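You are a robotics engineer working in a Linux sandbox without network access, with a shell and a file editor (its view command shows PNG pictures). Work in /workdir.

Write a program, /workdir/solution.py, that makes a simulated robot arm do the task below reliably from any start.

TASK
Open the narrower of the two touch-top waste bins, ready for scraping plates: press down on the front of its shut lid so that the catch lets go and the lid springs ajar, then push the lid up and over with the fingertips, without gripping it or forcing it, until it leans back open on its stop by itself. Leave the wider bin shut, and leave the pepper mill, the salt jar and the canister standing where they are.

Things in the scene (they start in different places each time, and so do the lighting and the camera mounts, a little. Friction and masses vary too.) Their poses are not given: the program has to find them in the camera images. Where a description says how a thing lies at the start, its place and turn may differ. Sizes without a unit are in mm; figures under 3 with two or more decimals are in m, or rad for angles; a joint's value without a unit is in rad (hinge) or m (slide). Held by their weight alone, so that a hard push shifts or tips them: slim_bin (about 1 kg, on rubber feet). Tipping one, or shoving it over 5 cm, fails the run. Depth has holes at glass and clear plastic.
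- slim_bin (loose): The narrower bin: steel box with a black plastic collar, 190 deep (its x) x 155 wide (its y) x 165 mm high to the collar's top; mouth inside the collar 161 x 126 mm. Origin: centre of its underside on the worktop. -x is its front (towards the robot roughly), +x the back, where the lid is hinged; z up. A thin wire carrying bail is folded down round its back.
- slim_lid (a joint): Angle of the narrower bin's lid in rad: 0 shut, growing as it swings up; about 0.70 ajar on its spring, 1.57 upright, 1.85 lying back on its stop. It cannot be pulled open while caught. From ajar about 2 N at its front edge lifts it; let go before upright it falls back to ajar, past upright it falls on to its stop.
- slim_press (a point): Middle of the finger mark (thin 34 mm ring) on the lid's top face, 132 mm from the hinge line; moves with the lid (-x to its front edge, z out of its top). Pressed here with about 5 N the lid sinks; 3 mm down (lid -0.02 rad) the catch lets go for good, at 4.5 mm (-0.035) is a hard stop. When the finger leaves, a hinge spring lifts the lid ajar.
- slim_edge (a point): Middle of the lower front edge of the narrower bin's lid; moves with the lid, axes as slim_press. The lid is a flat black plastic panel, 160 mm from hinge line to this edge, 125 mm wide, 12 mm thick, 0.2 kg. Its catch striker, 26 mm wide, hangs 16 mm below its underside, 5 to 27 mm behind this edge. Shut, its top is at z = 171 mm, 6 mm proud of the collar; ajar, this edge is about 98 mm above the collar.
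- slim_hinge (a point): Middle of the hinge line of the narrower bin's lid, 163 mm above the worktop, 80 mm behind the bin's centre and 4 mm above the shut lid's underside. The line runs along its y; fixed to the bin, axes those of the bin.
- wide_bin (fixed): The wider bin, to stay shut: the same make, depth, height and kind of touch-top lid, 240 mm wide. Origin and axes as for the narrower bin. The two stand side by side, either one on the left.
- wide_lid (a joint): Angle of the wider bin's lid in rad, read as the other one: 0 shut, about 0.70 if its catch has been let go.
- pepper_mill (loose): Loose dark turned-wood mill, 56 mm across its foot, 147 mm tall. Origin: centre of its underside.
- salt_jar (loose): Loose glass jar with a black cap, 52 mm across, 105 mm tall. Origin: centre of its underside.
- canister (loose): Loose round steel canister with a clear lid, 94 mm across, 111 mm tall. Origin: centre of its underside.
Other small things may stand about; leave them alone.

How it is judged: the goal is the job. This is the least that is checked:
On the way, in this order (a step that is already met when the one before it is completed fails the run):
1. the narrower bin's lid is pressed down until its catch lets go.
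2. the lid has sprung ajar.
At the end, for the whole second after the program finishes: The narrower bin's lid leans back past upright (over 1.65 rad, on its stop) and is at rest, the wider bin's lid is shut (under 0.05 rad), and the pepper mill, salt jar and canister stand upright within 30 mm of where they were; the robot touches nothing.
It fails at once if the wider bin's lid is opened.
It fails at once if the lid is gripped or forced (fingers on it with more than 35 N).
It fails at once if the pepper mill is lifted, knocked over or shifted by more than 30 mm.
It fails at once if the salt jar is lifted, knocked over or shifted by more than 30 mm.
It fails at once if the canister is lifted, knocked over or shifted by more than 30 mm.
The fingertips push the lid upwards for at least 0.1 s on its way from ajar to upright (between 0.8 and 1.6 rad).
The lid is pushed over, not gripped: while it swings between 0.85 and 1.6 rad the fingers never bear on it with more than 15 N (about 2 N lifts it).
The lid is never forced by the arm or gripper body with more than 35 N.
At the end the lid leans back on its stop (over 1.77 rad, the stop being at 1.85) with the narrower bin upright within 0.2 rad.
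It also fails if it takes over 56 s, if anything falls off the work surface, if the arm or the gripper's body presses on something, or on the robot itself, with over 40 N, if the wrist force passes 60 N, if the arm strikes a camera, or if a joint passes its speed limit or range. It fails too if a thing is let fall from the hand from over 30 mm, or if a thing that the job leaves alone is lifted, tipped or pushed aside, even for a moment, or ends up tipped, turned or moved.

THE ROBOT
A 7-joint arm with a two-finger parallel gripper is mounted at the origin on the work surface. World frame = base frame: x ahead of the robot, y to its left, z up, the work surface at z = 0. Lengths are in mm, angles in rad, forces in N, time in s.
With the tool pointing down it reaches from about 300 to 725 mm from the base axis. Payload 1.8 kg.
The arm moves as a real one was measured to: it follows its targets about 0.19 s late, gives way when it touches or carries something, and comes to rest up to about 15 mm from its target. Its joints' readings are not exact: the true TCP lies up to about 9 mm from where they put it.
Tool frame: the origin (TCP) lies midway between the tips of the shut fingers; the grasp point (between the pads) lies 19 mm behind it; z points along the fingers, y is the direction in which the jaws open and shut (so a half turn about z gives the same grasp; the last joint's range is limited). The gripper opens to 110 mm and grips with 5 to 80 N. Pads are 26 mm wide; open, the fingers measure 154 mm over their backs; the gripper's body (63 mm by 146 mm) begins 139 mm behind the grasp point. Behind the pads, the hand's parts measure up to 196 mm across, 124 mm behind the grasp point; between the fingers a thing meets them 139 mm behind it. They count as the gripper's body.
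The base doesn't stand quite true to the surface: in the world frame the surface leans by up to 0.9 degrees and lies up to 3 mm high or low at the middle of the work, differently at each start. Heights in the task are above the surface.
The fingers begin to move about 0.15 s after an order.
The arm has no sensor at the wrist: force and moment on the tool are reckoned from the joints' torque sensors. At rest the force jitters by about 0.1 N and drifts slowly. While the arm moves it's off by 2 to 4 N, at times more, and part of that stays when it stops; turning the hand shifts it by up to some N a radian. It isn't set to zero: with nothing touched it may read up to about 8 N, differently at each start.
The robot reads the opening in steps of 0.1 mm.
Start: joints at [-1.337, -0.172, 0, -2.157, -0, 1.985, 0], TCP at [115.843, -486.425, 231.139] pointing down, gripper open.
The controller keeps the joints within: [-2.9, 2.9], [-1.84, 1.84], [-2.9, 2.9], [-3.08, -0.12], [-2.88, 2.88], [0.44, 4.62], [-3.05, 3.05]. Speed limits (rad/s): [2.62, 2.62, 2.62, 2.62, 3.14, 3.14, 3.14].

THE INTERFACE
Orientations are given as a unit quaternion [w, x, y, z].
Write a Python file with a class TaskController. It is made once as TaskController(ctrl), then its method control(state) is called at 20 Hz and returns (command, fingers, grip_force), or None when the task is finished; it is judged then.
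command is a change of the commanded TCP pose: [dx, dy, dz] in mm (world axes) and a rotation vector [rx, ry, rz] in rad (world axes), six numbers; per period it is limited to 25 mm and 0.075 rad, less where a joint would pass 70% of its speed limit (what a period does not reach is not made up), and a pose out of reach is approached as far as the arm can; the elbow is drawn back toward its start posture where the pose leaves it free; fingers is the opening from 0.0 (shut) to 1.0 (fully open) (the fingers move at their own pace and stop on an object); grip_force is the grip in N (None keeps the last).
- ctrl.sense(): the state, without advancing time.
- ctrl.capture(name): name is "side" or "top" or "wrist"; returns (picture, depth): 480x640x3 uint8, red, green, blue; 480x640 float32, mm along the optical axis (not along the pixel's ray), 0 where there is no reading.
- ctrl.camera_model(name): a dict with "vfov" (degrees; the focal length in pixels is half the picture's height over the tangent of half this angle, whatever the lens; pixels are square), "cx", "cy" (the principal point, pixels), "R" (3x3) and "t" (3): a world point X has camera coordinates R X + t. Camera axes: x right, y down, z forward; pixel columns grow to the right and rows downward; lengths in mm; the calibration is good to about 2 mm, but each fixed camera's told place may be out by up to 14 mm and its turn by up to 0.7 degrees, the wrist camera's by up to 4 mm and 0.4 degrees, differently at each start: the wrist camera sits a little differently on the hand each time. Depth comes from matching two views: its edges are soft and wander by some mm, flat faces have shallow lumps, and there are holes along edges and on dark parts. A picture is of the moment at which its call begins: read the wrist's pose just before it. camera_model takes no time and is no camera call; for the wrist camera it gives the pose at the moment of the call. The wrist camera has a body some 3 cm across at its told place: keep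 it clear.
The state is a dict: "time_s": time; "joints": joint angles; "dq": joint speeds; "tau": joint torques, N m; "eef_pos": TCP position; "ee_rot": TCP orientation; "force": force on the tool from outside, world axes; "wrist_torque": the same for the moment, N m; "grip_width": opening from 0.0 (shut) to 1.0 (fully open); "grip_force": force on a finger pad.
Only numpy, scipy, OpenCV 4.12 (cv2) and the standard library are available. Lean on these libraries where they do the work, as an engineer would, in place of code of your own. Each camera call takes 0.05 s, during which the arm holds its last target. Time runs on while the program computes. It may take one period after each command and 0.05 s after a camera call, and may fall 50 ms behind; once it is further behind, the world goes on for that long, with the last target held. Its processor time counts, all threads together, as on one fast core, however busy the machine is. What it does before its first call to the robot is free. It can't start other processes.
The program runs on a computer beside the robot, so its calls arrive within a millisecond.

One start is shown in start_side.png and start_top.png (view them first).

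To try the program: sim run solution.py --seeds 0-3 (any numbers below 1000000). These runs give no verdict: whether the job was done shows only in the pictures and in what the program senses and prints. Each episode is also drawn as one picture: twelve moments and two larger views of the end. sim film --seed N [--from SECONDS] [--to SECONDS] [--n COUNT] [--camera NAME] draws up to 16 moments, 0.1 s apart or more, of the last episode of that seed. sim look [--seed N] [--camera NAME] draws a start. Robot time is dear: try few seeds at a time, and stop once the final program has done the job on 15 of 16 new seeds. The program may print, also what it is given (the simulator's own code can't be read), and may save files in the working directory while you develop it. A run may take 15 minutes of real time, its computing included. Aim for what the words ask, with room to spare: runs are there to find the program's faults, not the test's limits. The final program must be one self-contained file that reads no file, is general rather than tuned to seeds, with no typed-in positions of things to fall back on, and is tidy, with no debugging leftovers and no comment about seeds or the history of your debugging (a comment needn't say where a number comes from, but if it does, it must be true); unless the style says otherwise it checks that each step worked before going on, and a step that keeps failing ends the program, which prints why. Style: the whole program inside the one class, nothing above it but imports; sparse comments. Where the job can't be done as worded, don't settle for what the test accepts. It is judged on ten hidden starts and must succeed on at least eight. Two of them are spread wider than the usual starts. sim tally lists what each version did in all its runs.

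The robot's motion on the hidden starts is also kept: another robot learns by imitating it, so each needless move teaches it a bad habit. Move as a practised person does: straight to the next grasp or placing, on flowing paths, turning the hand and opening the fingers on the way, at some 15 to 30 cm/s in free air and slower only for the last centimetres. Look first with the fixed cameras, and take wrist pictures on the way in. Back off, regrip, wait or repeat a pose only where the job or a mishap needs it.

View /workdir/start_side.png

View /workdir/start_top.png

```bash
cd /workdir; ls -la; sim --help; sim run --help; sim look --help; sim film --help; nproc; python3 -c "import matplotlib; print(1)"
```

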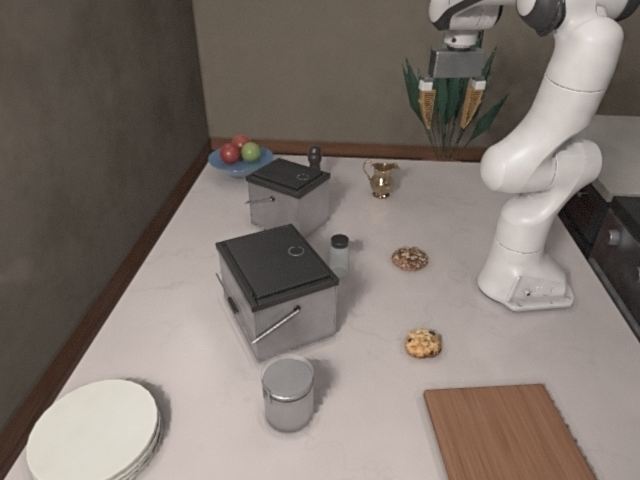

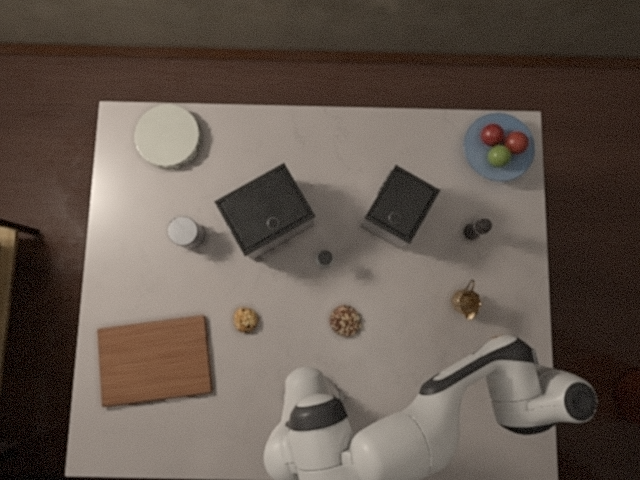

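```text
total 840
drwxr-xr-x  3 agent agent   4096 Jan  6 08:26 .
drwxr-xr-x 23 root  root    4096 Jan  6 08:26 ..
drwxr-xr-x  2 agent agent   4096 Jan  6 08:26 pics
-rw-r--r--  1 agent agent 374966 Jan  1  1970 start_side.png
-rw-r--r--  1 agent agent 470513 Jan  1  1970 start_top.png
usage: sim [-h] {run,look,film,tally} ...

positional arguments:
  {run,look,film,tally}

options:
  -h, --help            show this help message and exit
usage: sim run [-h] [--seeds SEEDS] [--film] program

positional arguments:
  program

options:
  -h, --help     show this help message and exit
  --seeds SEEDS
  --film
usage: sim look [-h] [--seed SEED] [--camera CAMERA]

options:
  -h, --help       show this help message and exit
  --seed SEED
  --camera CAMERA
usage: sim film [-h] [--seed SEED] [--from START] [--to STOP] [--n N]
                [--camera CAMERA]

options:
  -h, --help       show this help message and exit
  --seed SEED
  --from START
  --to STOP
  --n N
  --camera CAMERA
4
Traceback (most recent call last):
  File "<string>", line 1, in <module>
    import matplotlib; print(1)
    ^^^^^^^^^^^^^^^^^
ModuleNotFoundError: No module named 'matplotlib'
```

```bash
cd /workdir; mkdir -p data; cat > grab.py <<'E'
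import numpy as np, pickle, time, os
class TaskController:
    def __init__(s, ctrl):
        s.c=ctrl
    def control(s, st):
        d={'st':st}
        for n in ['top','side','wrist']:
            m=s.c.camera_model(n); d[n]=(m,)+tuple(s.c.capture(n))
        k=len(os.listdir('data'))
        pickle.dump(d,open('data/s%d.pkl'%k,'wb'))
        print(k)
        if k==0: print(st,[d[n][0] for n in ['top','side','wrist']])
        return None
E
sim run grab.py --seeds 0-5; ls data pics; sim tally
```

```text
seed 0: ran (1.45 s)
  peaks (forces smoothed over 0.04 s; joint_speed as a share of its limit): {'wrist_N': 0.09, 'joint_speed': 0.0}
  printed:
    0
    {'time_s': 0.0, 'joints': array([-1.33700231e+00, -1.72600792e-01,  2.44228105e-04, -2.15582617e+00,
           -1.33745346e-07,  1.98525588e+00,  1.93399148e-05]), 'dq': array([-0.00278896,  0.00030224, -0.00178433,  0.00070028,  0.00152212,
            0.00349719, -0.00023773]), 'tau': array([ -1.50576929, -28.61667511,  -1.65957325,  27.53342323,
             0.42511774,   3.5080776 ,   0.12905764]), 'eef_pos': array([ 116.08242316, -486.93478396,  232.01444281]), 'ee_rot': array([ 6.45664414e-04,  7.84819736e-01, -6.19723286e-01,  7.83762799e-04]), 'force': array([ 2.10255577,  2.43826406, -3.98184525]), 'wrist_torque': array([ 0.41004472, -0.15375619,  0.12113084]), 'grip_force': 0.0, 'grip_width': 0.9995294117647058} [{'vfov': 52.26742255011615, 'cx': 318.14086274042694, 'cy': 233.9908618610686, 'R': array([[-0.01301636, -0.99988393, -0.00791797],
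           [-0.99064127,  0.01397122, -0.13577437],
           [ 0.13586923,  0.00607658, -0.99070814]]), 't': array([  11.08788252,  508.0421848 , 1533.37576307])}, {'vfov': 53.12997596199587, 'cx': 319.2152056166687, 'cy': 237.23170935694077, 'R': array([[-0.99531109, -0.09419886,  0.02196366],
           [-0.07130913,  0.56118837, -0.82461059],
           [ 0.06535163, -0.82231028, -0.56527425]]), 't': array([ 489.35905157,  125.36293161, 1182.03152063])}, {'vfov': 71.10035464075521, 'cx': 319.4634342894063, 'cy': 242.65373246915038, 'R': array([[-9.72449799e-01, -2.33112352e-01,  1.43608042e-04],
           [-2.26475754e-01,  9.44910206e-01,  2.36333315e-01],
           [-5.52279115e-02,  2.29789760e-01, -9.71672035e-01]]), 't': array([ 16.44900407, 456.29936311, 577.44049022])}]
seed 1: ran (1.45 s)
  peaks (forces smoothed over 0.04 s; joint_speed as a share of its limit): {'wrist_N': 0.08, 'joint_speed': 0.0}
  printed:
    3
seed 2: ran (1.45 s)
  peaks (forces smoothed over 0.04 s; joint_speed as a share of its limit): {'wrist_N': 0.07, 'joint_speed': 0.0}
  printed:
    1
seed 3: ran (1.45 s)
  peaks (forces smoothed over 0.04 s; joint_speed as a share of its limit): {'wrist_N': 0.1, 'joint_speed': 0.0}
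  printed:
    2
seed 4: ran (1.45 s)
  peaks (forces smoothed over 0.04 s; joint_speed as a share of its limit): {'wrist_N': 0.05, 'joint_speed': 0.0}
  printed:
    5
seed 5: ran (1.45 s)
  peaks (forces smoothed over 0.04 s; joint_speed as a share of its limit): {'wrist_N': 0.06, 'joint_speed': 0.0}
  printed:
    4
6 run
data:
s0.pkl
s1.pkl
s2.pkl
s3.pkl
s4.pkl
s5.pkl

pics:
version 1, grab.py: 6 runs, on seeds 0-5; peak wrist force 0 N, highest fall 0 mm, largest shift of a thing to be left alone 0 mm
The program as it stands hasn't run.
```

```bash
cd /workdir; cat > viz.py <<'E'
import pickle,numpy as np,cv2
def cloud(m,d):
    f=240/np.tan(np.radians(m['vfov'])/2)
    v,u=np.mgrid[:480,:640]
    P=np.stack([(u-m['cx'])/f*d,(v-m['cy'])/f*d,d],-1)
    return (P-m['t'])@m['R']
if __name__=='__main__':
  rows=[]
  for k in range(6):
    D=pickle.load(open(f'data/s{k}.pkl','rb'))
    r=[]
    for n in ['top','side']:
        m,im,d=D[n]; z=cloud(m,d)[...,2]
        h=cv2.applyColorMap(np.clip((z+20)/230*255,0,255).astype(np.uint8),cv2.COLORMAP_TURBO); h[d==0]=0
        r+=[im[...,::-1],h]
    rows.append(np.hstack(r))
  cv2.imwrite('a.png',cv2.resize(np.vstack(rows[:3]),None,fx=.75,fy=.75));cv2.imwrite('b.png',cv2.resize(np.vstack(rows[3:]),None,fx=.75,fy=.75))
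  m,im,d=D['wrist'];cv2.imwrite('w.png',im[...,::-1])
  from scipy.spatial.transform import Rotation as R
  q=D['st']['ee_rot'];T=R.from_quat(np.roll(q,-1)).as_matrix()
  print(T, T.T@(-m['R'].T@m['t']-D['st']['eef_pos']), m['R']@T)
E
python3 viz.py
```

View /workdir/a.png

View /workdir/b.png

View /workdir/w.png

```text
[[ 2.31890254e-01 -9.72741852e-01  4.47492055e-04]
 [-9.72739784e-01 -2.31890684e-01 -2.00576769e-03]
 [ 2.05486341e-03  2.98246532e-05 -9.99997888e-01]] [  79.68430521  -17.22574912 -221.06666012] [[ 1.22246422e-03  9.99999247e-01 -1.06676856e-04]
 [-9.71184528e-01  1.16181535e-03 -2.38325960e-01]
 [-2.38325656e-01  3.94947872e-04  9.71185217e-01]]
```

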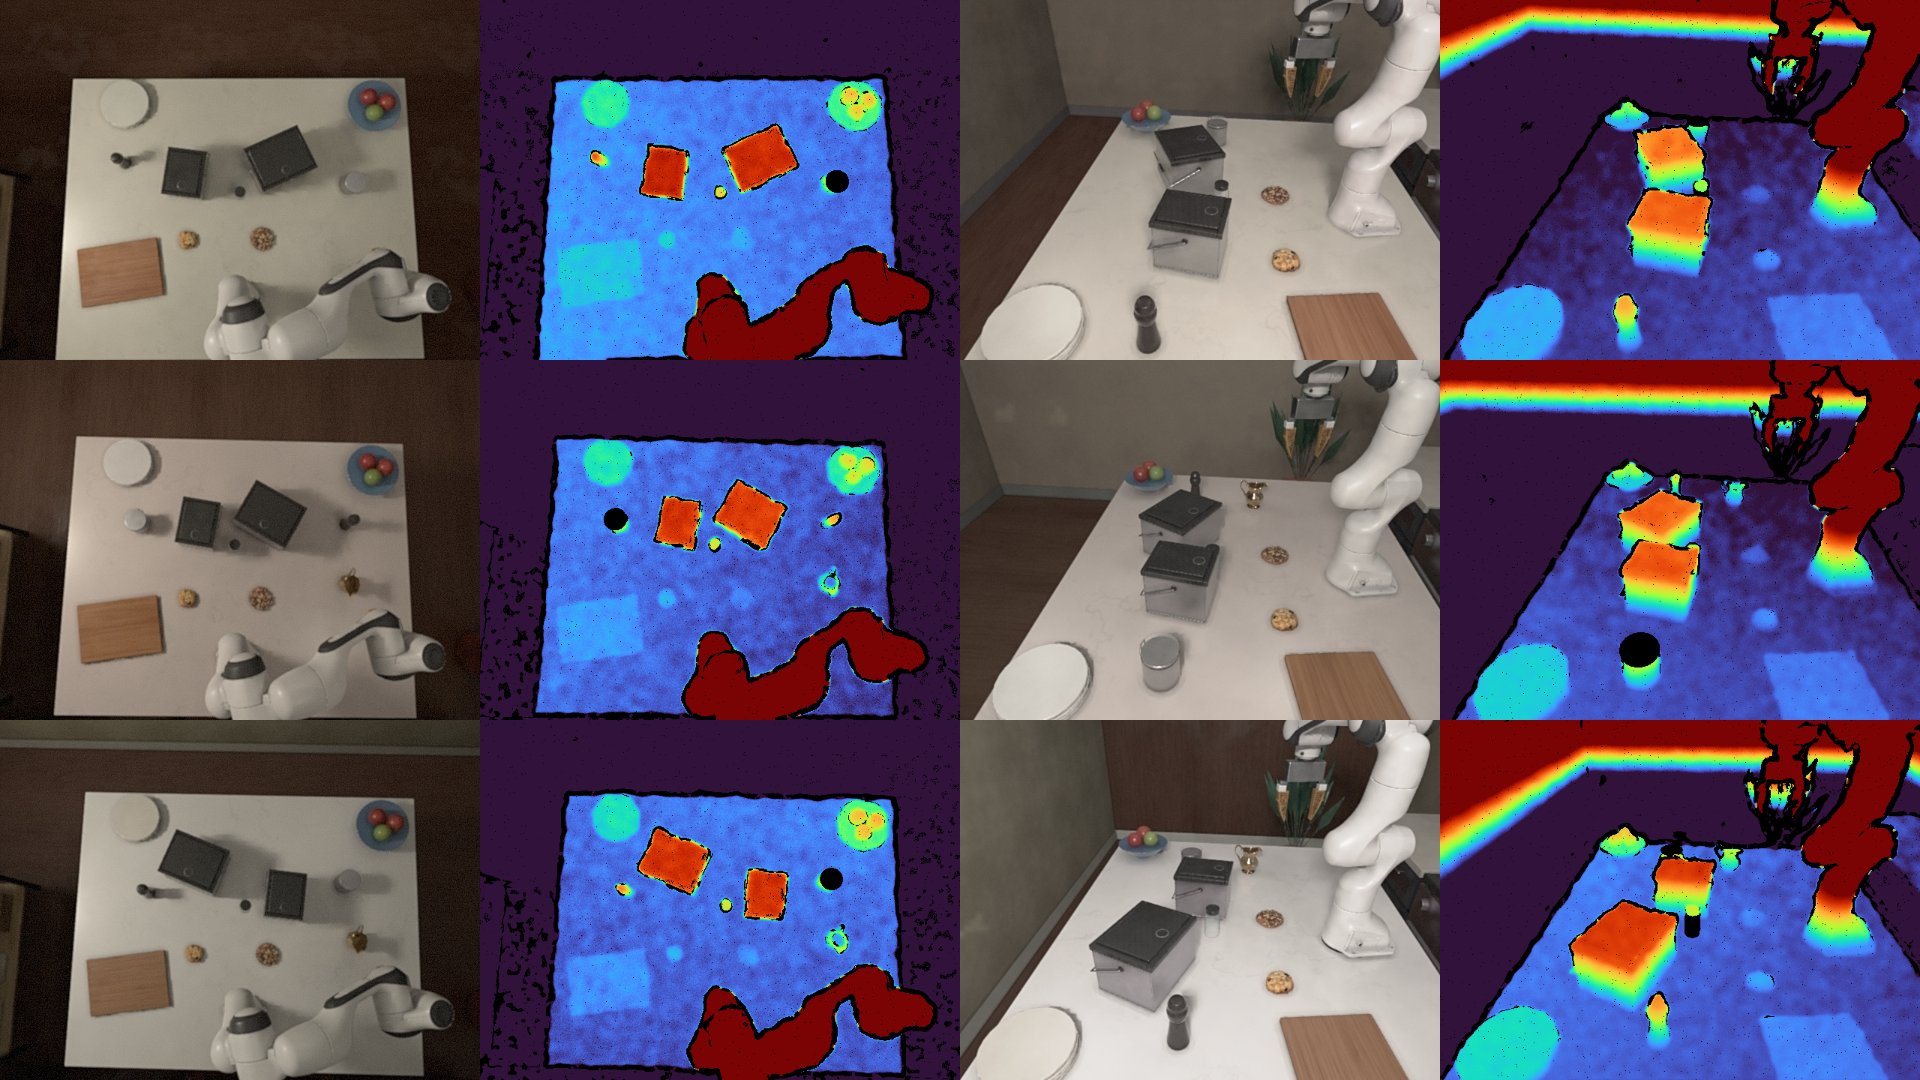

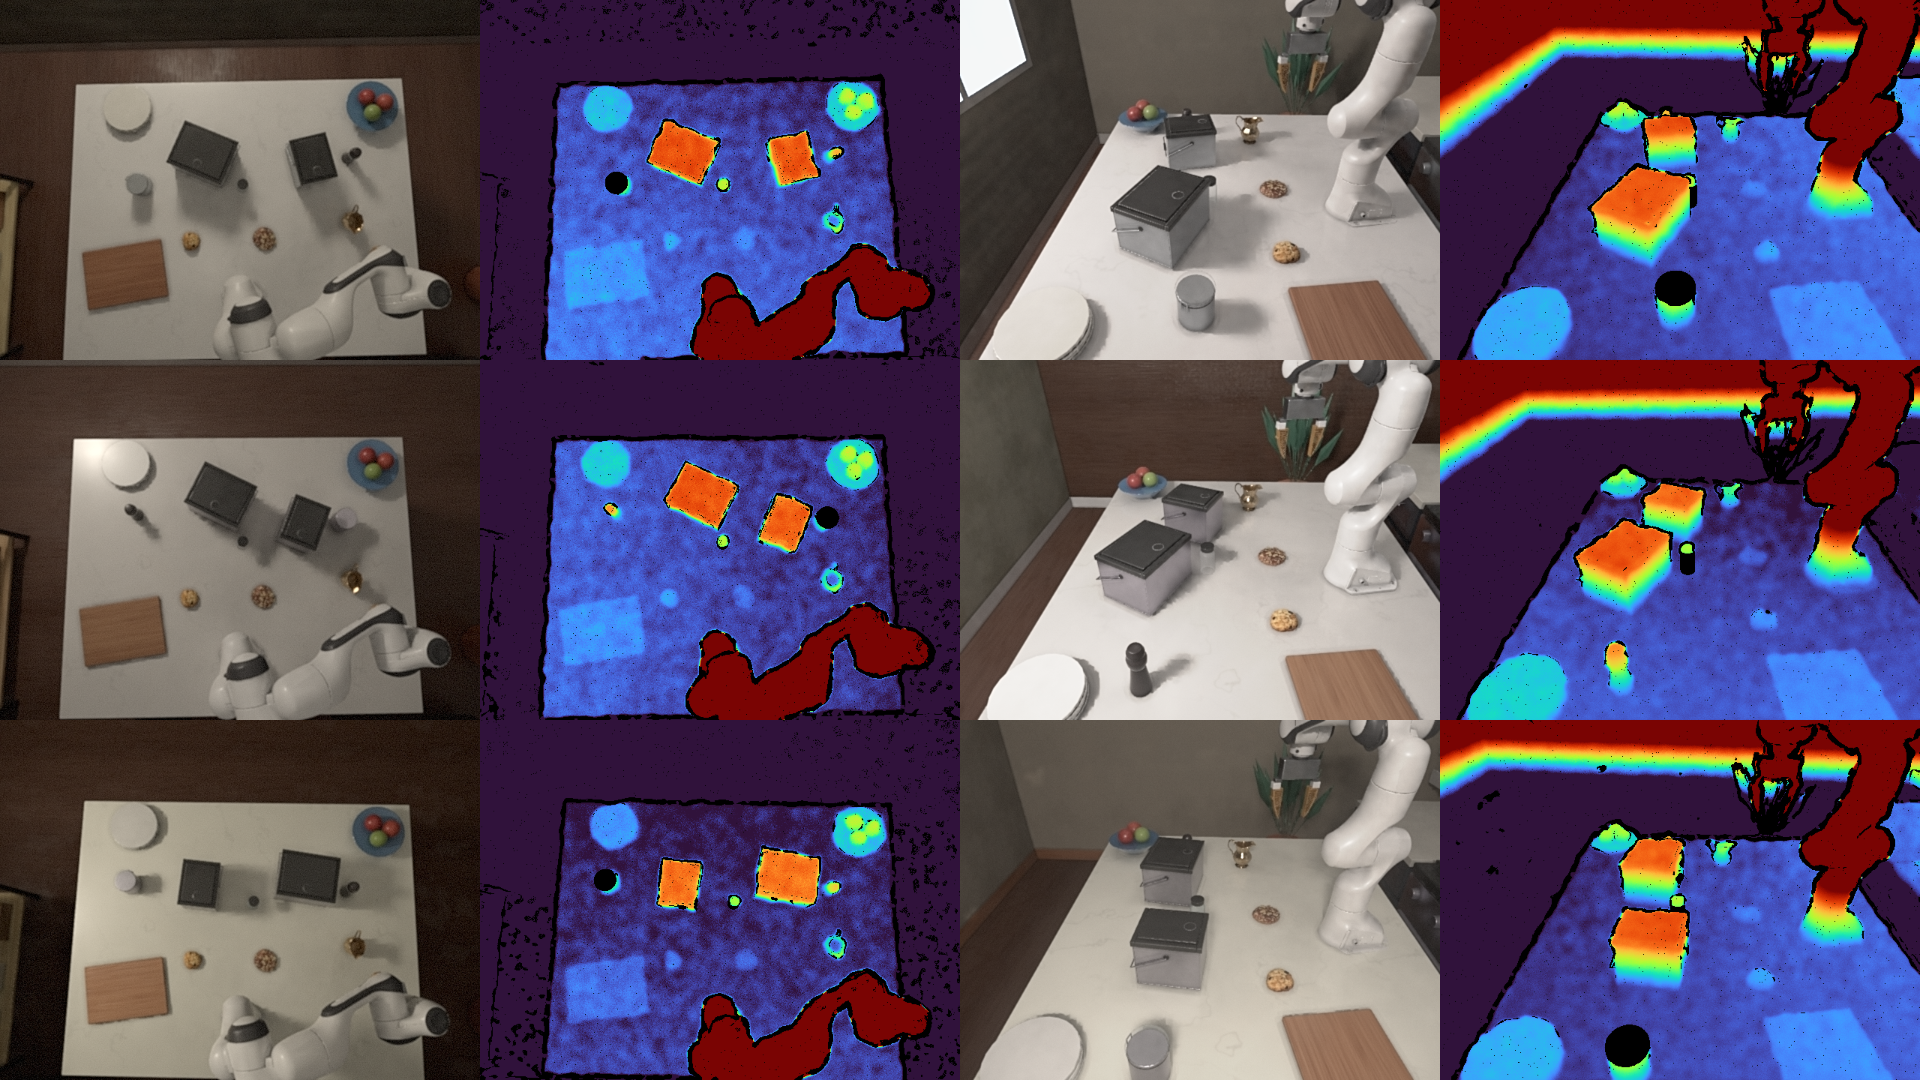

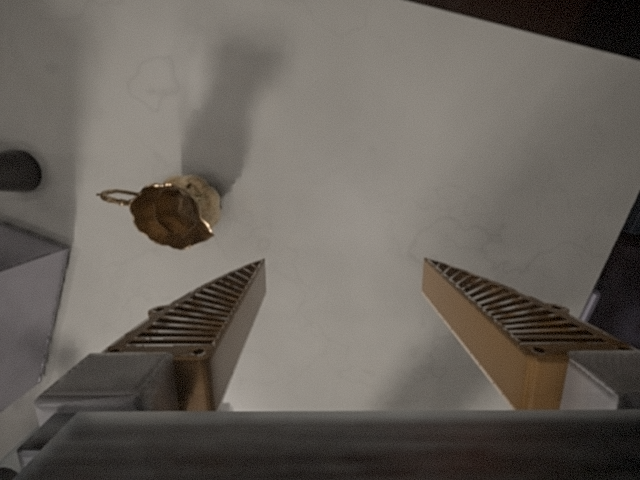

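```bash
cd /workdir; cat > kin.py <<'E'
import numpy as np
from scipy.spatial.transform import Rotation as Ro
A=[0,0,0,82.5,-82.5,0,88];Dd=[333,0,316,0,384,0,0];AL=np.array([0,-1,1,1,-1,1,1])*np.pi/2
def frames(q):
    T=np.eye(4);o=[]
    for a,d,al,t in zip(A,Dd,AL,q):
        ca,sa,c,s=np.cos(al),np.sin(al),np.cos(t),np.sin(t)
        T=T@np.array([[c,-s,0,a],[s*ca,c*ca,-sa,-sa*d],[s*sa,c*sa,ca,ca*d],[0,0,0,1]]);o.append(T)
    return o
E
cat > t.py <<'E'
from viz import *; from kin import *
for k in range(6):
    D=pickle.load(open(f'data/s{k}.pkl','rb'))
    m,im,d=D['top'];P=cloud(m,d)
    mask=((P[...,2]>140)&(P[...,2]<210)&(d>0)).astype(np.uint8)
    n,l,s,_=cv2.connectedComponentsWithStats(mask)
    for i in range(1,n):
        if s[i,4]>1500:
            r=cv2.minAreaRect(P[l==i][:,:2].astype(np.float32));print(k,np.round(r[0]),np.round(r[1]),round(r[2]),np.median(P[l==i][:,2]))
st=D['st'];T=frames(st['joints'])[-1]
print(T[:3,:3].T@(st['eef_pos']-T[:3,3]),T[:3,:3].T@Ro.from_quat(np.roll(st['ee_rot'],-1)).as_matrix())
for n in ['top','side']:
    m=D[n][0];print(-m['R'].T@m['t'])
E
python3 t.py; for s in 10 11 12 13 14 15 16 17; do sim look --seed $s --camera top; done; ls pics
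```

```text
0 [ 563. -163.] [195. 244.] 22 182.93590896077123
0 [511. 220.] [162. 194.] 82 187.00914802613917
1 [ 589. -122.] [236. 201.] 61 174.95792169441643
1 [551. 170.] [155. 192.] 81 178.18508185394546
2 [609. 207.] [245. 196.] 68 179.50135059484853
2 [ 478. -168.] [155. 190.] 87 179.42878894889225
3 [580. 175.] [242. 189.] 65 166.52043870533242
3 [ 545. -271.] [186. 158.] 13 164.0456954736137
4 [647.  74.] [237. 190.] 63 165.9628365902869
4 [ 528. -264.] [150. 196.] 66 161.10769188414204
5 [ 569. -250.] [235. 189.] 82 155.37217638074372
5 [536. 190.] [149. 181.] 84 156.03523390122436
[ 1.01165588e-13 -7.37604950e-13  3.48300000e+02] [[ 1.00000000e+00  1.02901661e-16  7.29609782e-17]
 [-1.65264862e-16  1.00000000e+00 -1.74908776e-15]
 [-4.91313278e-17  1.73548020e-15  1.00000000e+00]]
[ 284.68784164   11.95190987 1603.36212483]
[439.81880238 938.9452804  782.28068982]
picture: /workdir/pics/look_1.png
picture: /workdir/pics/look_2.png
picture: /workdir/pics/look_3.png
picture: /workdir/pics/look_4.png
picture: /workdir/pics/look_5.png
picture: /workdir/pics/look_6.png
picture: /workdir/pics/look_7.png
picture: /workdir/pics/look_8.png
look_1.png
look_2.png
look_3.png
look_4.png
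look_5.png
look_6.png
look_7.png
look_8.png
```

```bash
cd /workdir; python3 -c "
import cv2,numpy as np
I=[cv2.resize(cv2.imread(f'pics/look_{i}.png'),(480,360)) for i in range(1,9)]
cv2.imwrite('a.png',np.vstack([np.hstack(I[:4]),np.hstack(I[4:])]))"
cat >> kin.py <<'E'
Q0=np.array([-1.337,-0.172,0,-2.157,0,1.985,0])
def fk(q):
    F=frames(q);T=F[-1];p=T[:3,3]+348.3*T[:3,2]
    J=np.array([np.r_[np.cross(f[:3,2],p-f[:3,3])/1000,f[:3,2]] for f in F]).T
    return p,T[:3,:3],J,F
def ik(p,R,q,n=150):
    q=q.copy()
    for _ in range(n):
        a,b,J,F=fk(q);e=np.r_[(p-a)/1000,Ro.from_matrix(R@b.T).as_rotvec()]
        Ji=J.T@np.linalg.inv(J@J.T+1e-5*np.eye(6))
        dq=Ji@e+(np.eye(7)-Ji@J)@(Q0-q)*NS
        q+=dq*min(1,.1/abs(dq).max())
    return q
NS=0.0
def tool(az,phi):
    return Ro.from_euler('ZY',[az,-phi]).as_matrix()@np.diag([1,-1,-1])
E
cat > t.py <<'E'
from kin import *
np.set_printoptions(precision=2,suppress=True)
for r in [380,420,460,520,600]:
  for z in [171,240]:
    for ph in [20,30,40,50]:
        q=ik(np.array([r,0,z]),tool(0,np.radians(ph)),Q0*[0,1,1,1,1,1,1]);F=frames(q)
        print(r,z,ph,q[[1,3,5]],F[4][[0,2],3].round(),F[6][[0,2],3].round())
E
python3 t.py
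```

View /workdir/a.png

```text
380 171 20 [-0.89 -3.    2.46] [178. 468.] [261. 498.]
380 171 30 [-1.1  -3.2   2.62] [130. 429.] [206. 473.]
380 171 40 [-1.36 -3.4   2.74] [ 89. 381.] [156. 438.]
380 171 50 [-1.75 -3.61  2.74] [ 66. 327.] [123. 394.]
380 240 20 [-0.96 -2.86  2.24] [178. 537.] [261. 567.]
380 240 30 [-1.19 -3.05  2.38] [130. 498.] [206. 542.]
380 240 40 [-1.45 -3.24  2.49] [ 89. 450.] [156. 507.]
380 240 50 [-1.91 -3.46  2.42] [ 57. 396.] [113. 464.]
420 171 20 [-0.7  -2.9   2.55] [218. 468.] [301. 498.]
420 171 30 [-0.84 -3.09  2.77] [170. 429.] [246. 473.]
420 171 40 [-0.94 -3.27  3.03] [129. 381.] [196. 438.]
420 171 50 [-0.85 -3.41  3.44] [ 97. 327.] [153. 395.]
420 240 20 [-0.79 -2.77  2.33] [218. 537.] [301. 567.]
420 240 30 [-0.97 -2.96  2.52] [170. 498.] [246. 542.]
420 240 40 [-1.15 -3.16  2.71] [129. 450.] [196. 507.]
420 240 50 [-1.31 -3.34  2.91] [ 97. 396.] [153. 464.]
460 171 20 [-0.54 -2.79  2.6 ] [258. 468.] [341. 498.]
460 171 30 [-0.65 -2.98  2.86] [210. 429.] [286. 473.]
460 171 40 [-0.68 -3.15  3.17] [169. 381.] [236. 438.]
460 171 50 [-0.54 -3.27  3.6 ] [137. 327.] [193. 395.]
460 240 20 [-0.64 -2.67  2.39] [258. 537.] [341. 567.]
460 240 30 [-0.79 -2.87  2.61] [210. 498.] [286. 542.]
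460 240 40 [-0.9  -3.06  2.85] [169. 450.] [236. 507.]
460 240 50 [-0.95 -3.23  3.15] [137. 396.] [193. 464.]
520 171 20 [-0.33 -2.62  2.64] [318. 468.] [401. 498.]
520 171 30 [-0.41 -2.81  2.92] [270. 429.] [346. 473.]
520 171 40 [-0.42 -2.97  3.25] [229. 381.] [296. 438.]
520 171 50 [-0.3  -3.09  3.66] [197. 327.] [253. 395.]
520 240 20 [-0.43 -2.52  2.44] [318. 537.] [401. 567.]
520 240 30 [-0.55 -2.72  2.69] [270. 498.] [346. 542.]
520 240 40 [-0.62 -2.9   2.98] [229. 450.] [296. 507.]
520 240 50 [-0.6  -3.06  3.32] [197. 396.] [253. 464.]
600 171 20 [-0.09 -2.37  2.63] [398. 468.] [481. 498.]
600 171 30 [-0.16 -2.57  2.93] [350. 429.] [426. 473.]
600 171 40 [-0.16 -2.73  3.26] [309. 381.] [376. 438.]
600 171 50 [-0.07 -2.84  3.64] [277. 327.] [333. 395.]
600 240 20 [-0.18 -2.28  2.45] [398. 537.] [481. 567.]
600 240 30 [-0.28 -2.49  2.73] [350. 498.] [426. 542.]
600 240 40 [-0.33 -2.67  3.04] [309. 450.] [376. 507.]
600 240 50 [-0.3  -2.82  3.39] [277. 396.] [333. 464.]
```

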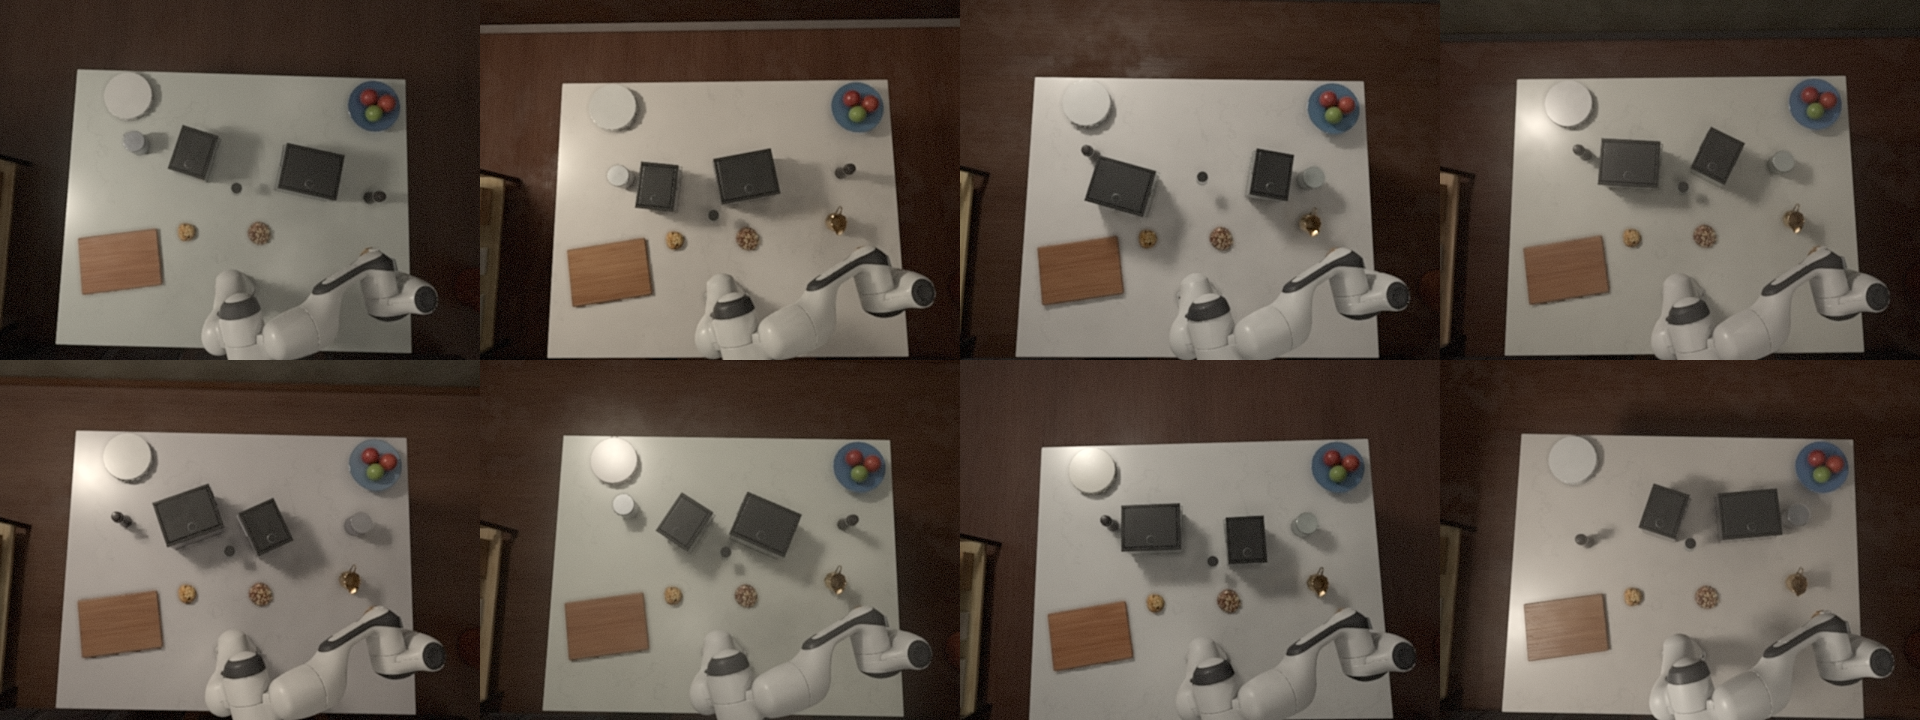

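```bash
cd /workdir; cat > solution.py <<'E'
import cv2
import numpy as np
from scipy.interpolate import BSpline
from scipy.spatial.transform import Rotation


class TaskController:
    """Presses the narrow bin's lid to free its catch, then pushes it over with shut fingertips.

    A pose is [x, y, z, yaw, tilt]; tilt swings the fingers from straight down towards yaw.
    """

    DT = 0.05
    LAG = 0.19
    BIN_SIZE = np.array([190.0, 155.0])
    WIDE_SIZE = np.array([190.0, 240.0])
    LID_TOP = 171.0
    HINGE_X, HINGE_Z = 80.0, 163.0
    PRESS_X = -52.0
    LID_LENGTH = 160.0
    AJAR = 0.70
    HALF_PAD = 10.0
    PUSH_Y = 36.0  # between the striker and the lid's side
    PUSH_RADIUS = 138.0
    PUSH_END = 1.71
    PRESS_TILT = 0.26
    PRESS_FORCE = 10.0

    class Failure(Exception):
        pass

    def __init__(self, ctrl):
        self.ctrl = ctrl
        self.job = self.run()

    def control(self, state):
        self.state = state
        try:
            return next(self.job), 0.0, 20.0
        except StopIteration:
            return None
        except self.Failure as why:
            print("Stopped:", why)
            return None

    # Job

    def run(self):
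        self.start_servo()
        self.find_bin()
        yield from self.approach()
        yield from self.press()
        yield from self.let_spring()
        for _ in range(16):
            print('ajar', self.state['time_s'], self.lid_angle())
            yield self.servo(self.ref)
        yield from self.push_over(self.AJAR)
        yield from self.withdraw()
        print('open', self.lid_angle())

    def approach(self):
        start, end = self.ref, self.above_mark(15)
        a0, a1 = np.arctan2(start[1], start[0]), np.arctan2(end[1], end[0])
        r0, r1 = np.hypot(*start[:2]), np.hypot(*end[:2])
        knots = [start]
        for share, rise in ((0.3, 70), (0.65, 110)):
            knot = start + (end - start) * min(1.0, 1.25 * share)
            a, r = a0 + (a1 - a0) * share, r0 + (r1 - r0) * share
            knot[:3] = r * np.cos(a), r * np.sin(a), end[2] + rise
            knots.append(knot)
        knots += [self.above_mark(130), self.above_mark(60), end]
        path = self.plan(knots, 290, v_end=35)
        shift, looked = np.zeros(5), False
        for pose in self.play(path):
            if not looked and np.linalg.norm(self.tcp() - end[:3]) < 150:
                looked = self.refine_bin()
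            shift += 0.25 * (self.above_mark(15) - end - shift)
            yield self.servo(pose + shift)
        if not looked:
            raise self.Failure("the wrist camera did not find the narrow bin")

    def press(self):
        forces = []
        floor = self.above_mark(-30)[2]
        pose = self.ref.copy()
        zero = self.state["force"][2]
        while self.state["force"][2] - zero < self.PRESS_FORCE:
            pose[2] -= 25 * self.DT
            if pose[2] < floor:
                raise self.Failure("no lid was felt under the fingers")
            yield self.servo(pose, trim=(1, 1, 0))

    def let_spring(self):
        knots = [self.ref, self.above_mark(14), self.at_lid(0.2, 172, self.PUSH_Y / 2, self.PRESS_TILT),
                 self.at_lid(0.3, 176, self.PUSH_Y, self.PRESS_TILT)]
        for pose in self.play(self.plan(knots, 160)):
            yield self.servo(pose, trim=(0, 0, 0))

    def push_over(self, angle):
        knots = [self.ref, self.at_lid(angle - 0.22, self.PUSH_RADIUS + 2, self.PUSH_Y)]
        knots += [self.at_lid(a, self.PUSH_RADIUS, self.PUSH_Y) for a in np.linspace(angle, self.PUSH_END, 7)]
        for pose in self.play(self.plan(knots, 150)):
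            yield self.servo(pose)

    def withdraw(self):
        for _ in range(4):
            yield self.servo(self.ref)
        end = self.at_lid(1.4, self.PUSH_RADIUS + 25, self.PUSH_Y, self.ref[4])
        for pose in self.play(self.plan([self.ref, end], 150)):
            yield self.servo(pose)
        for _ in range(4):
            yield self.servo(self.ref)

    # Geometry

    def bin_axes(self):
        return Rotation.from_euler("z", self.yaw).as_matrix()

    @staticmethod
    def hand_rotation(yaw, tilt):
        return Rotation.from_euler("ZYX", [yaw, -tilt, np.pi])

    def tip_pose(self, point, corner, tilt):
        """Pose that puts the fingertips' upper (+1) or lower (-1) corner on a point of the bin's frame."""
        local = np.asarray(point) - corner * self.HALF_PAD * np.array([np.cos(tilt), 0, np.sin(tilt)])
        return np.r_[self.origin + self.bin_axes() @ local, self.yaw, tilt]

    def above_mark(self, height):
        return self.tip_pose([self.PRESS_X, 0, self.LID_TOP + height], -1, self.PRESS_TILT)

    def at_lid(self, angle, radius, y, tilt=None):
        """Pose with the fingertips where the lid's underside would be at this angle."""
        point = [self.HINGE_X - radius * np.cos(angle) - 4 * np.sin(angle), y,
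                 self.HINGE_Z + radius * np.sin(angle) - 4 * np.cos(angle)]
        if tilt is not None:
            return self.tip_pose(point, 1, tilt)
        for tilt in np.arange(min(0.78, 0.3 + 0.5 * angle), self.PRESS_TILT, -0.02):
            pose = self.tip_pose(point, 1, tilt)
            wrist = pose[:3] - self.hand_rotation(*pose[3:]).apply([88, 0, 348])
            if np.linalg.norm(wrist - [0, 0, 333]) > 255:
                break
        return pose

    # Motion

    def tcp(self):
        return np.asarray(self.state["eef_pos"], float)

    def start_servo(self):
        self.sent_pos = self.tcp()
        self.sent_rot = Rotation.from_quat(np.roll(self.state["ee_rot"], -1))
        x_axis = self.sent_rot.apply([1, 0, 0])
        self.ref = np.r_[self.sent_pos, np.arctan2(x_axis[1], x_axis[0]), 0.0]
        self.trail = [np.r_[self.state["time_s"], self.sent_pos]]
        self.offset = np.zeros(3)

    def servo(self, pose, trim=(1, 1, 1)):
        """Command for this pose, with a slowly learnt offset for the arm's sag and friction."""
        now = self.ctrl.sense()["time_s"]
        self.ref = np.array(pose)
        self.trail = self.trail[-10:] + [np.r_[now, pose[:3]]]
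        trail = np.array(self.trail)
        due = [np.interp(self.state["time_s"] - self.LAG, trail[:, 0], trail[:, i]) for i in (1, 2, 3)]
        self.offset = np.clip(self.offset + 0.1 * np.array(trim) * (due - self.tcp()), -20, 20)
        move = pose[:3] + self.offset - self.sent_pos
        move *= min(1.0, 24 / (np.linalg.norm(move) + 1e-9))
        turn = (self.hand_rotation(*pose[3:]) * self.sent_rot.inv()).as_rotvec()
        turn *= min(1.0, 0.07 / (np.linalg.norm(turn) + 1e-9))
        self.sent_pos = self.sent_pos + move
        self.sent_rot = Rotation.from_rotvec(turn) * self.sent_rot
        return np.r_[move, turn]

    def plan(self, knots, speed, v_start=0.0, v_end=0.0, accel=600.0):
        """Poses, one a period, along the B-spline that has these control poses."""
        k = min(3, len(knots) - 1)
        grid = np.r_[np.zeros(k), np.linspace(0, 1, len(knots) - k + 1), np.ones(k)]
        poses = BSpline(grid, np.array(knots), k)(np.linspace(0, 1, 200))
        step = np.diff(poses, axis=0)
        ds = np.maximum(np.linalg.norm(step[:, :3], axis=1), np.linalg.norm(step[:, 3:], axis=1) * speed / 1.0) + 1e-6
        s = np.cumsum(ds) - ds / 2
        v = np.minimum(speed, np.sqrt(np.minimum(v_start**2 + 2 * accel * s, v_end**2 + accel * (ds.sum() - s))))
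        t = np.r_[0, np.cumsum(ds / v)]
        ticks = np.linspace(0, t[-1], int(np.ceil(t[-1] / self.DT)) + 1)[1:]
        return np.column_stack([np.interp(ticks, t, column) for column in poses.T])

    def play(self, path):
        return iter(path)

    # Vision

    def cloud(self, camera, stride):
        """World points of a depth picture, NaN where there is no reading."""
        model = self.ctrl.camera_model(camera)
        depth = self.ctrl.capture(camera)[1][::stride, ::stride]
        depth = np.where(depth > 0, depth, np.nan)
        focal = 240 / np.tan(np.radians(model["vfov"]) / 2)
        v, u = np.mgrid[0:480:stride, 0:640:stride]
        points = np.dstack([(u - model["cx"]) / focal * depth, (v - model["cy"]) / focal * depth, depth])
        return (points - model["t"]) @ np.asarray(model["R"])

    @staticmethod
    def fit_box(xy):
        """Centre, yaw and size of a bin's outline, its x axis taken along the longer side."""
        centre, size, angle = cv2.minAreaRect(xy.astype(np.float32))
        yaw = np.radians(angle) + (np.pi / 2 if size[1] > size[0] else 0)
        return np.array(centre), yaw, np.array(sorted(size, reverse=True))

    def find_bin(self):
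        points = self.cloud("top", 1)
        mask = (np.abs(points[..., 2] - self.LID_TOP) < 35).astype(np.uint8)
        mask = cv2.morphologyEx(mask, cv2.MORPH_CLOSE, np.ones((2, 2), np.uint8))
        mask = cv2.morphologyEx(mask, cv2.MORPH_OPEN, np.ones((9, 9), np.uint8))
        count, labels = cv2.connectedComponents(mask)
        boxes = []
        for i in range(1, count):
            xy = points[labels == i][:, :2]
            boxes.append(self.fit_box(xy[np.isfinite(xy[:, 0])]))
        boxes = [b for b in boxes if np.abs(b[2] - self.BIN_SIZE).max() < 25]
        if not boxes:
            raise self.Failure("the top camera did not find the narrow bin")
        centre, yaw, _ = min(boxes, key=lambda b: np.abs(b[2] - self.BIN_SIZE).sum())
        self.origin = np.r_[centre, 0.0]
        self.yaw = (yaw + np.pi / 2) % np.pi - np.pi / 2
        print('top', self.origin, self.yaw)

    def refine_bin(self):
        local = (self.cloud("wrist", 2) - self.origin) @ self.bin_axes()
        core = (np.abs(local[..., 0]) < 45) & (np.abs(local[..., 1]) < 30) & (np.abs(local[..., 2] - self.LID_TOP) < 25)
        if core.sum() < 100:
            return False
        top = np.median(local[core][:, 2])
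        mask = (np.abs(local[..., 2] - top + 5) < 12).astype(np.uint8)
        mask = cv2.morphologyEx(mask, cv2.MORPH_OPEN, np.ones((3, 3), np.uint8))
        labels = cv2.connectedComponents(mask)[1]
        label = np.bincount(labels[core & (mask > 0)]).argmax()
        centre, yaw, size = self.fit_box(local[labels == label][:, :2])
        print('wrist', centre, yaw, size, top)
        if np.abs(size - self.BIN_SIZE).max() > 16:
            return False
        self.origin = self.origin + self.bin_axes() @ np.r_[centre, top - self.LID_TOP]
        self.yaw += (yaw + np.pi / 2) % np.pi - np.pi / 2
        return True

    def lid_angle(self):
        local = (self.cloud("wrist", 3).reshape(-1, 3) - self.origin) @ self.bin_axes()
        ahead, up = self.HINGE_X - local[:, 0], local[:, 2] - self.HINGE_Z
        radius = np.hypot(ahead, up)
        angles = np.arctan2(up, ahead)[(radius > 70) & (radius < 150) & (up > -5) & (np.abs(local[:, 1] + 30) < 20)]
        return (len(angles), np.percentile(angles, [10, 50, 90]).round(2)) if len(angles) else None
E
cat > devtail.py <<'E'

import pickle, os, time
_Base = TaskController
class _Spy:
    def __init__(s,c): s.c=c; s.pics=[]
    def sense(s): return s.c.sense()
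    def camera_model(s,n): return s.c.camera_model(n)
    def capture(s,n):
        st=s.c.sense(); m=s.c.camera_model(n); r=s.c.capture(n); s.pics.append((n,st,m,r[0],r[1])); return r
class TaskController(_Base):
    def __init__(s,c):
        s.spy=_Spy(c); s.log=[]; super().__init__(s.spy)
    def control(s,st):
        r=super().control(st)
        g=s.job; name=''
        while getattr(g,'gi_yieldfrom',None) is not None: g=g.gi_yieldfrom; name=g.__name__
        s.log.append(dict(st=st,ref=s.ref.copy(),sent=s.sent_pos.copy(),off=s.offset.copy(),ph=name))
        if r is None:
            fn='log/%d_%d.pkl'%(s.spy.pics[0][2]['t'][0]*10,s.spy.pics[0][2]['t'][2]*10)
            pickle.dump(dict(log=s.log,pics=s.spy.pics,origin=getattr(s,'origin',None),yaw=getattr(s,'yaw',None)),open(fn,'wb')); print(fn)
        return r
E
mkdir -p log; cat solution.py devtail.py > dev.py; sim run dev.py --seeds 0
```

```text
seed 0: ran (11.92 s, 0.07 s of it while the program computed)
  peaks (forces smoothed over 0.04 s; joint_speed as a share of its limit): {'wrist_N': 11.0, 'joint_speed': 0.25}
  printed:
    top [507.49017334 214.83036804   0.        ] -0.137383159573373
    wrist [-6.05534363 -3.22481537] 0.002366078968622769 [189.46029663 156.94746399] 179.94976311570497
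    ajar 6.05 (686, array([0.25, 0.27, 0.32]))
    ajar 6.15 (702, array([0.43, 0.45, 0.49]))
    ajar 6.25 (626, array([0.6 , 0.62, 0.66]))
    ajar 6.35 (526, array([0.74, 0.75, 0.79]))
    ajar 6.45 (528, array([0.76, 0.77, 0.82]))
    ajar 6.55 (533, array([0.75, 0.77, 0.82]))
    ajar 6.65 (546, array([0.76, 0.77, 0.82]))
    ajar 6.75 (537, array([0.76, 0.77, 0.82]))
    ajar 6.85 (526, array([0.76, 0.77, 0.82]))
    ajar 6.95 (518, array([0.76, 0.77, 0.82]))
    ajar 7.05 (498, array([0.76, 0.78, 0.82]))
    ajar 7.15 (505, array([0.76, 0.78, 0.82]))
    ajar 7.25 (501, array([0.76, 0.78, 0.82]))
    ajar 7.35 (497, array([0.76, 0.78, 0.82]))
    ajar 7.45 (515, array([0.76, 0.78, 0.82]))
    ajar 7.55 (484, array([0.76, 0.77, 0.82]))
    open (302, array([1.77, 1.79, 1.8 ]))
    log/110_15333.pkl
seed 0 drawn, picture: /workdir/pics/film_7_0.png
1 run
```

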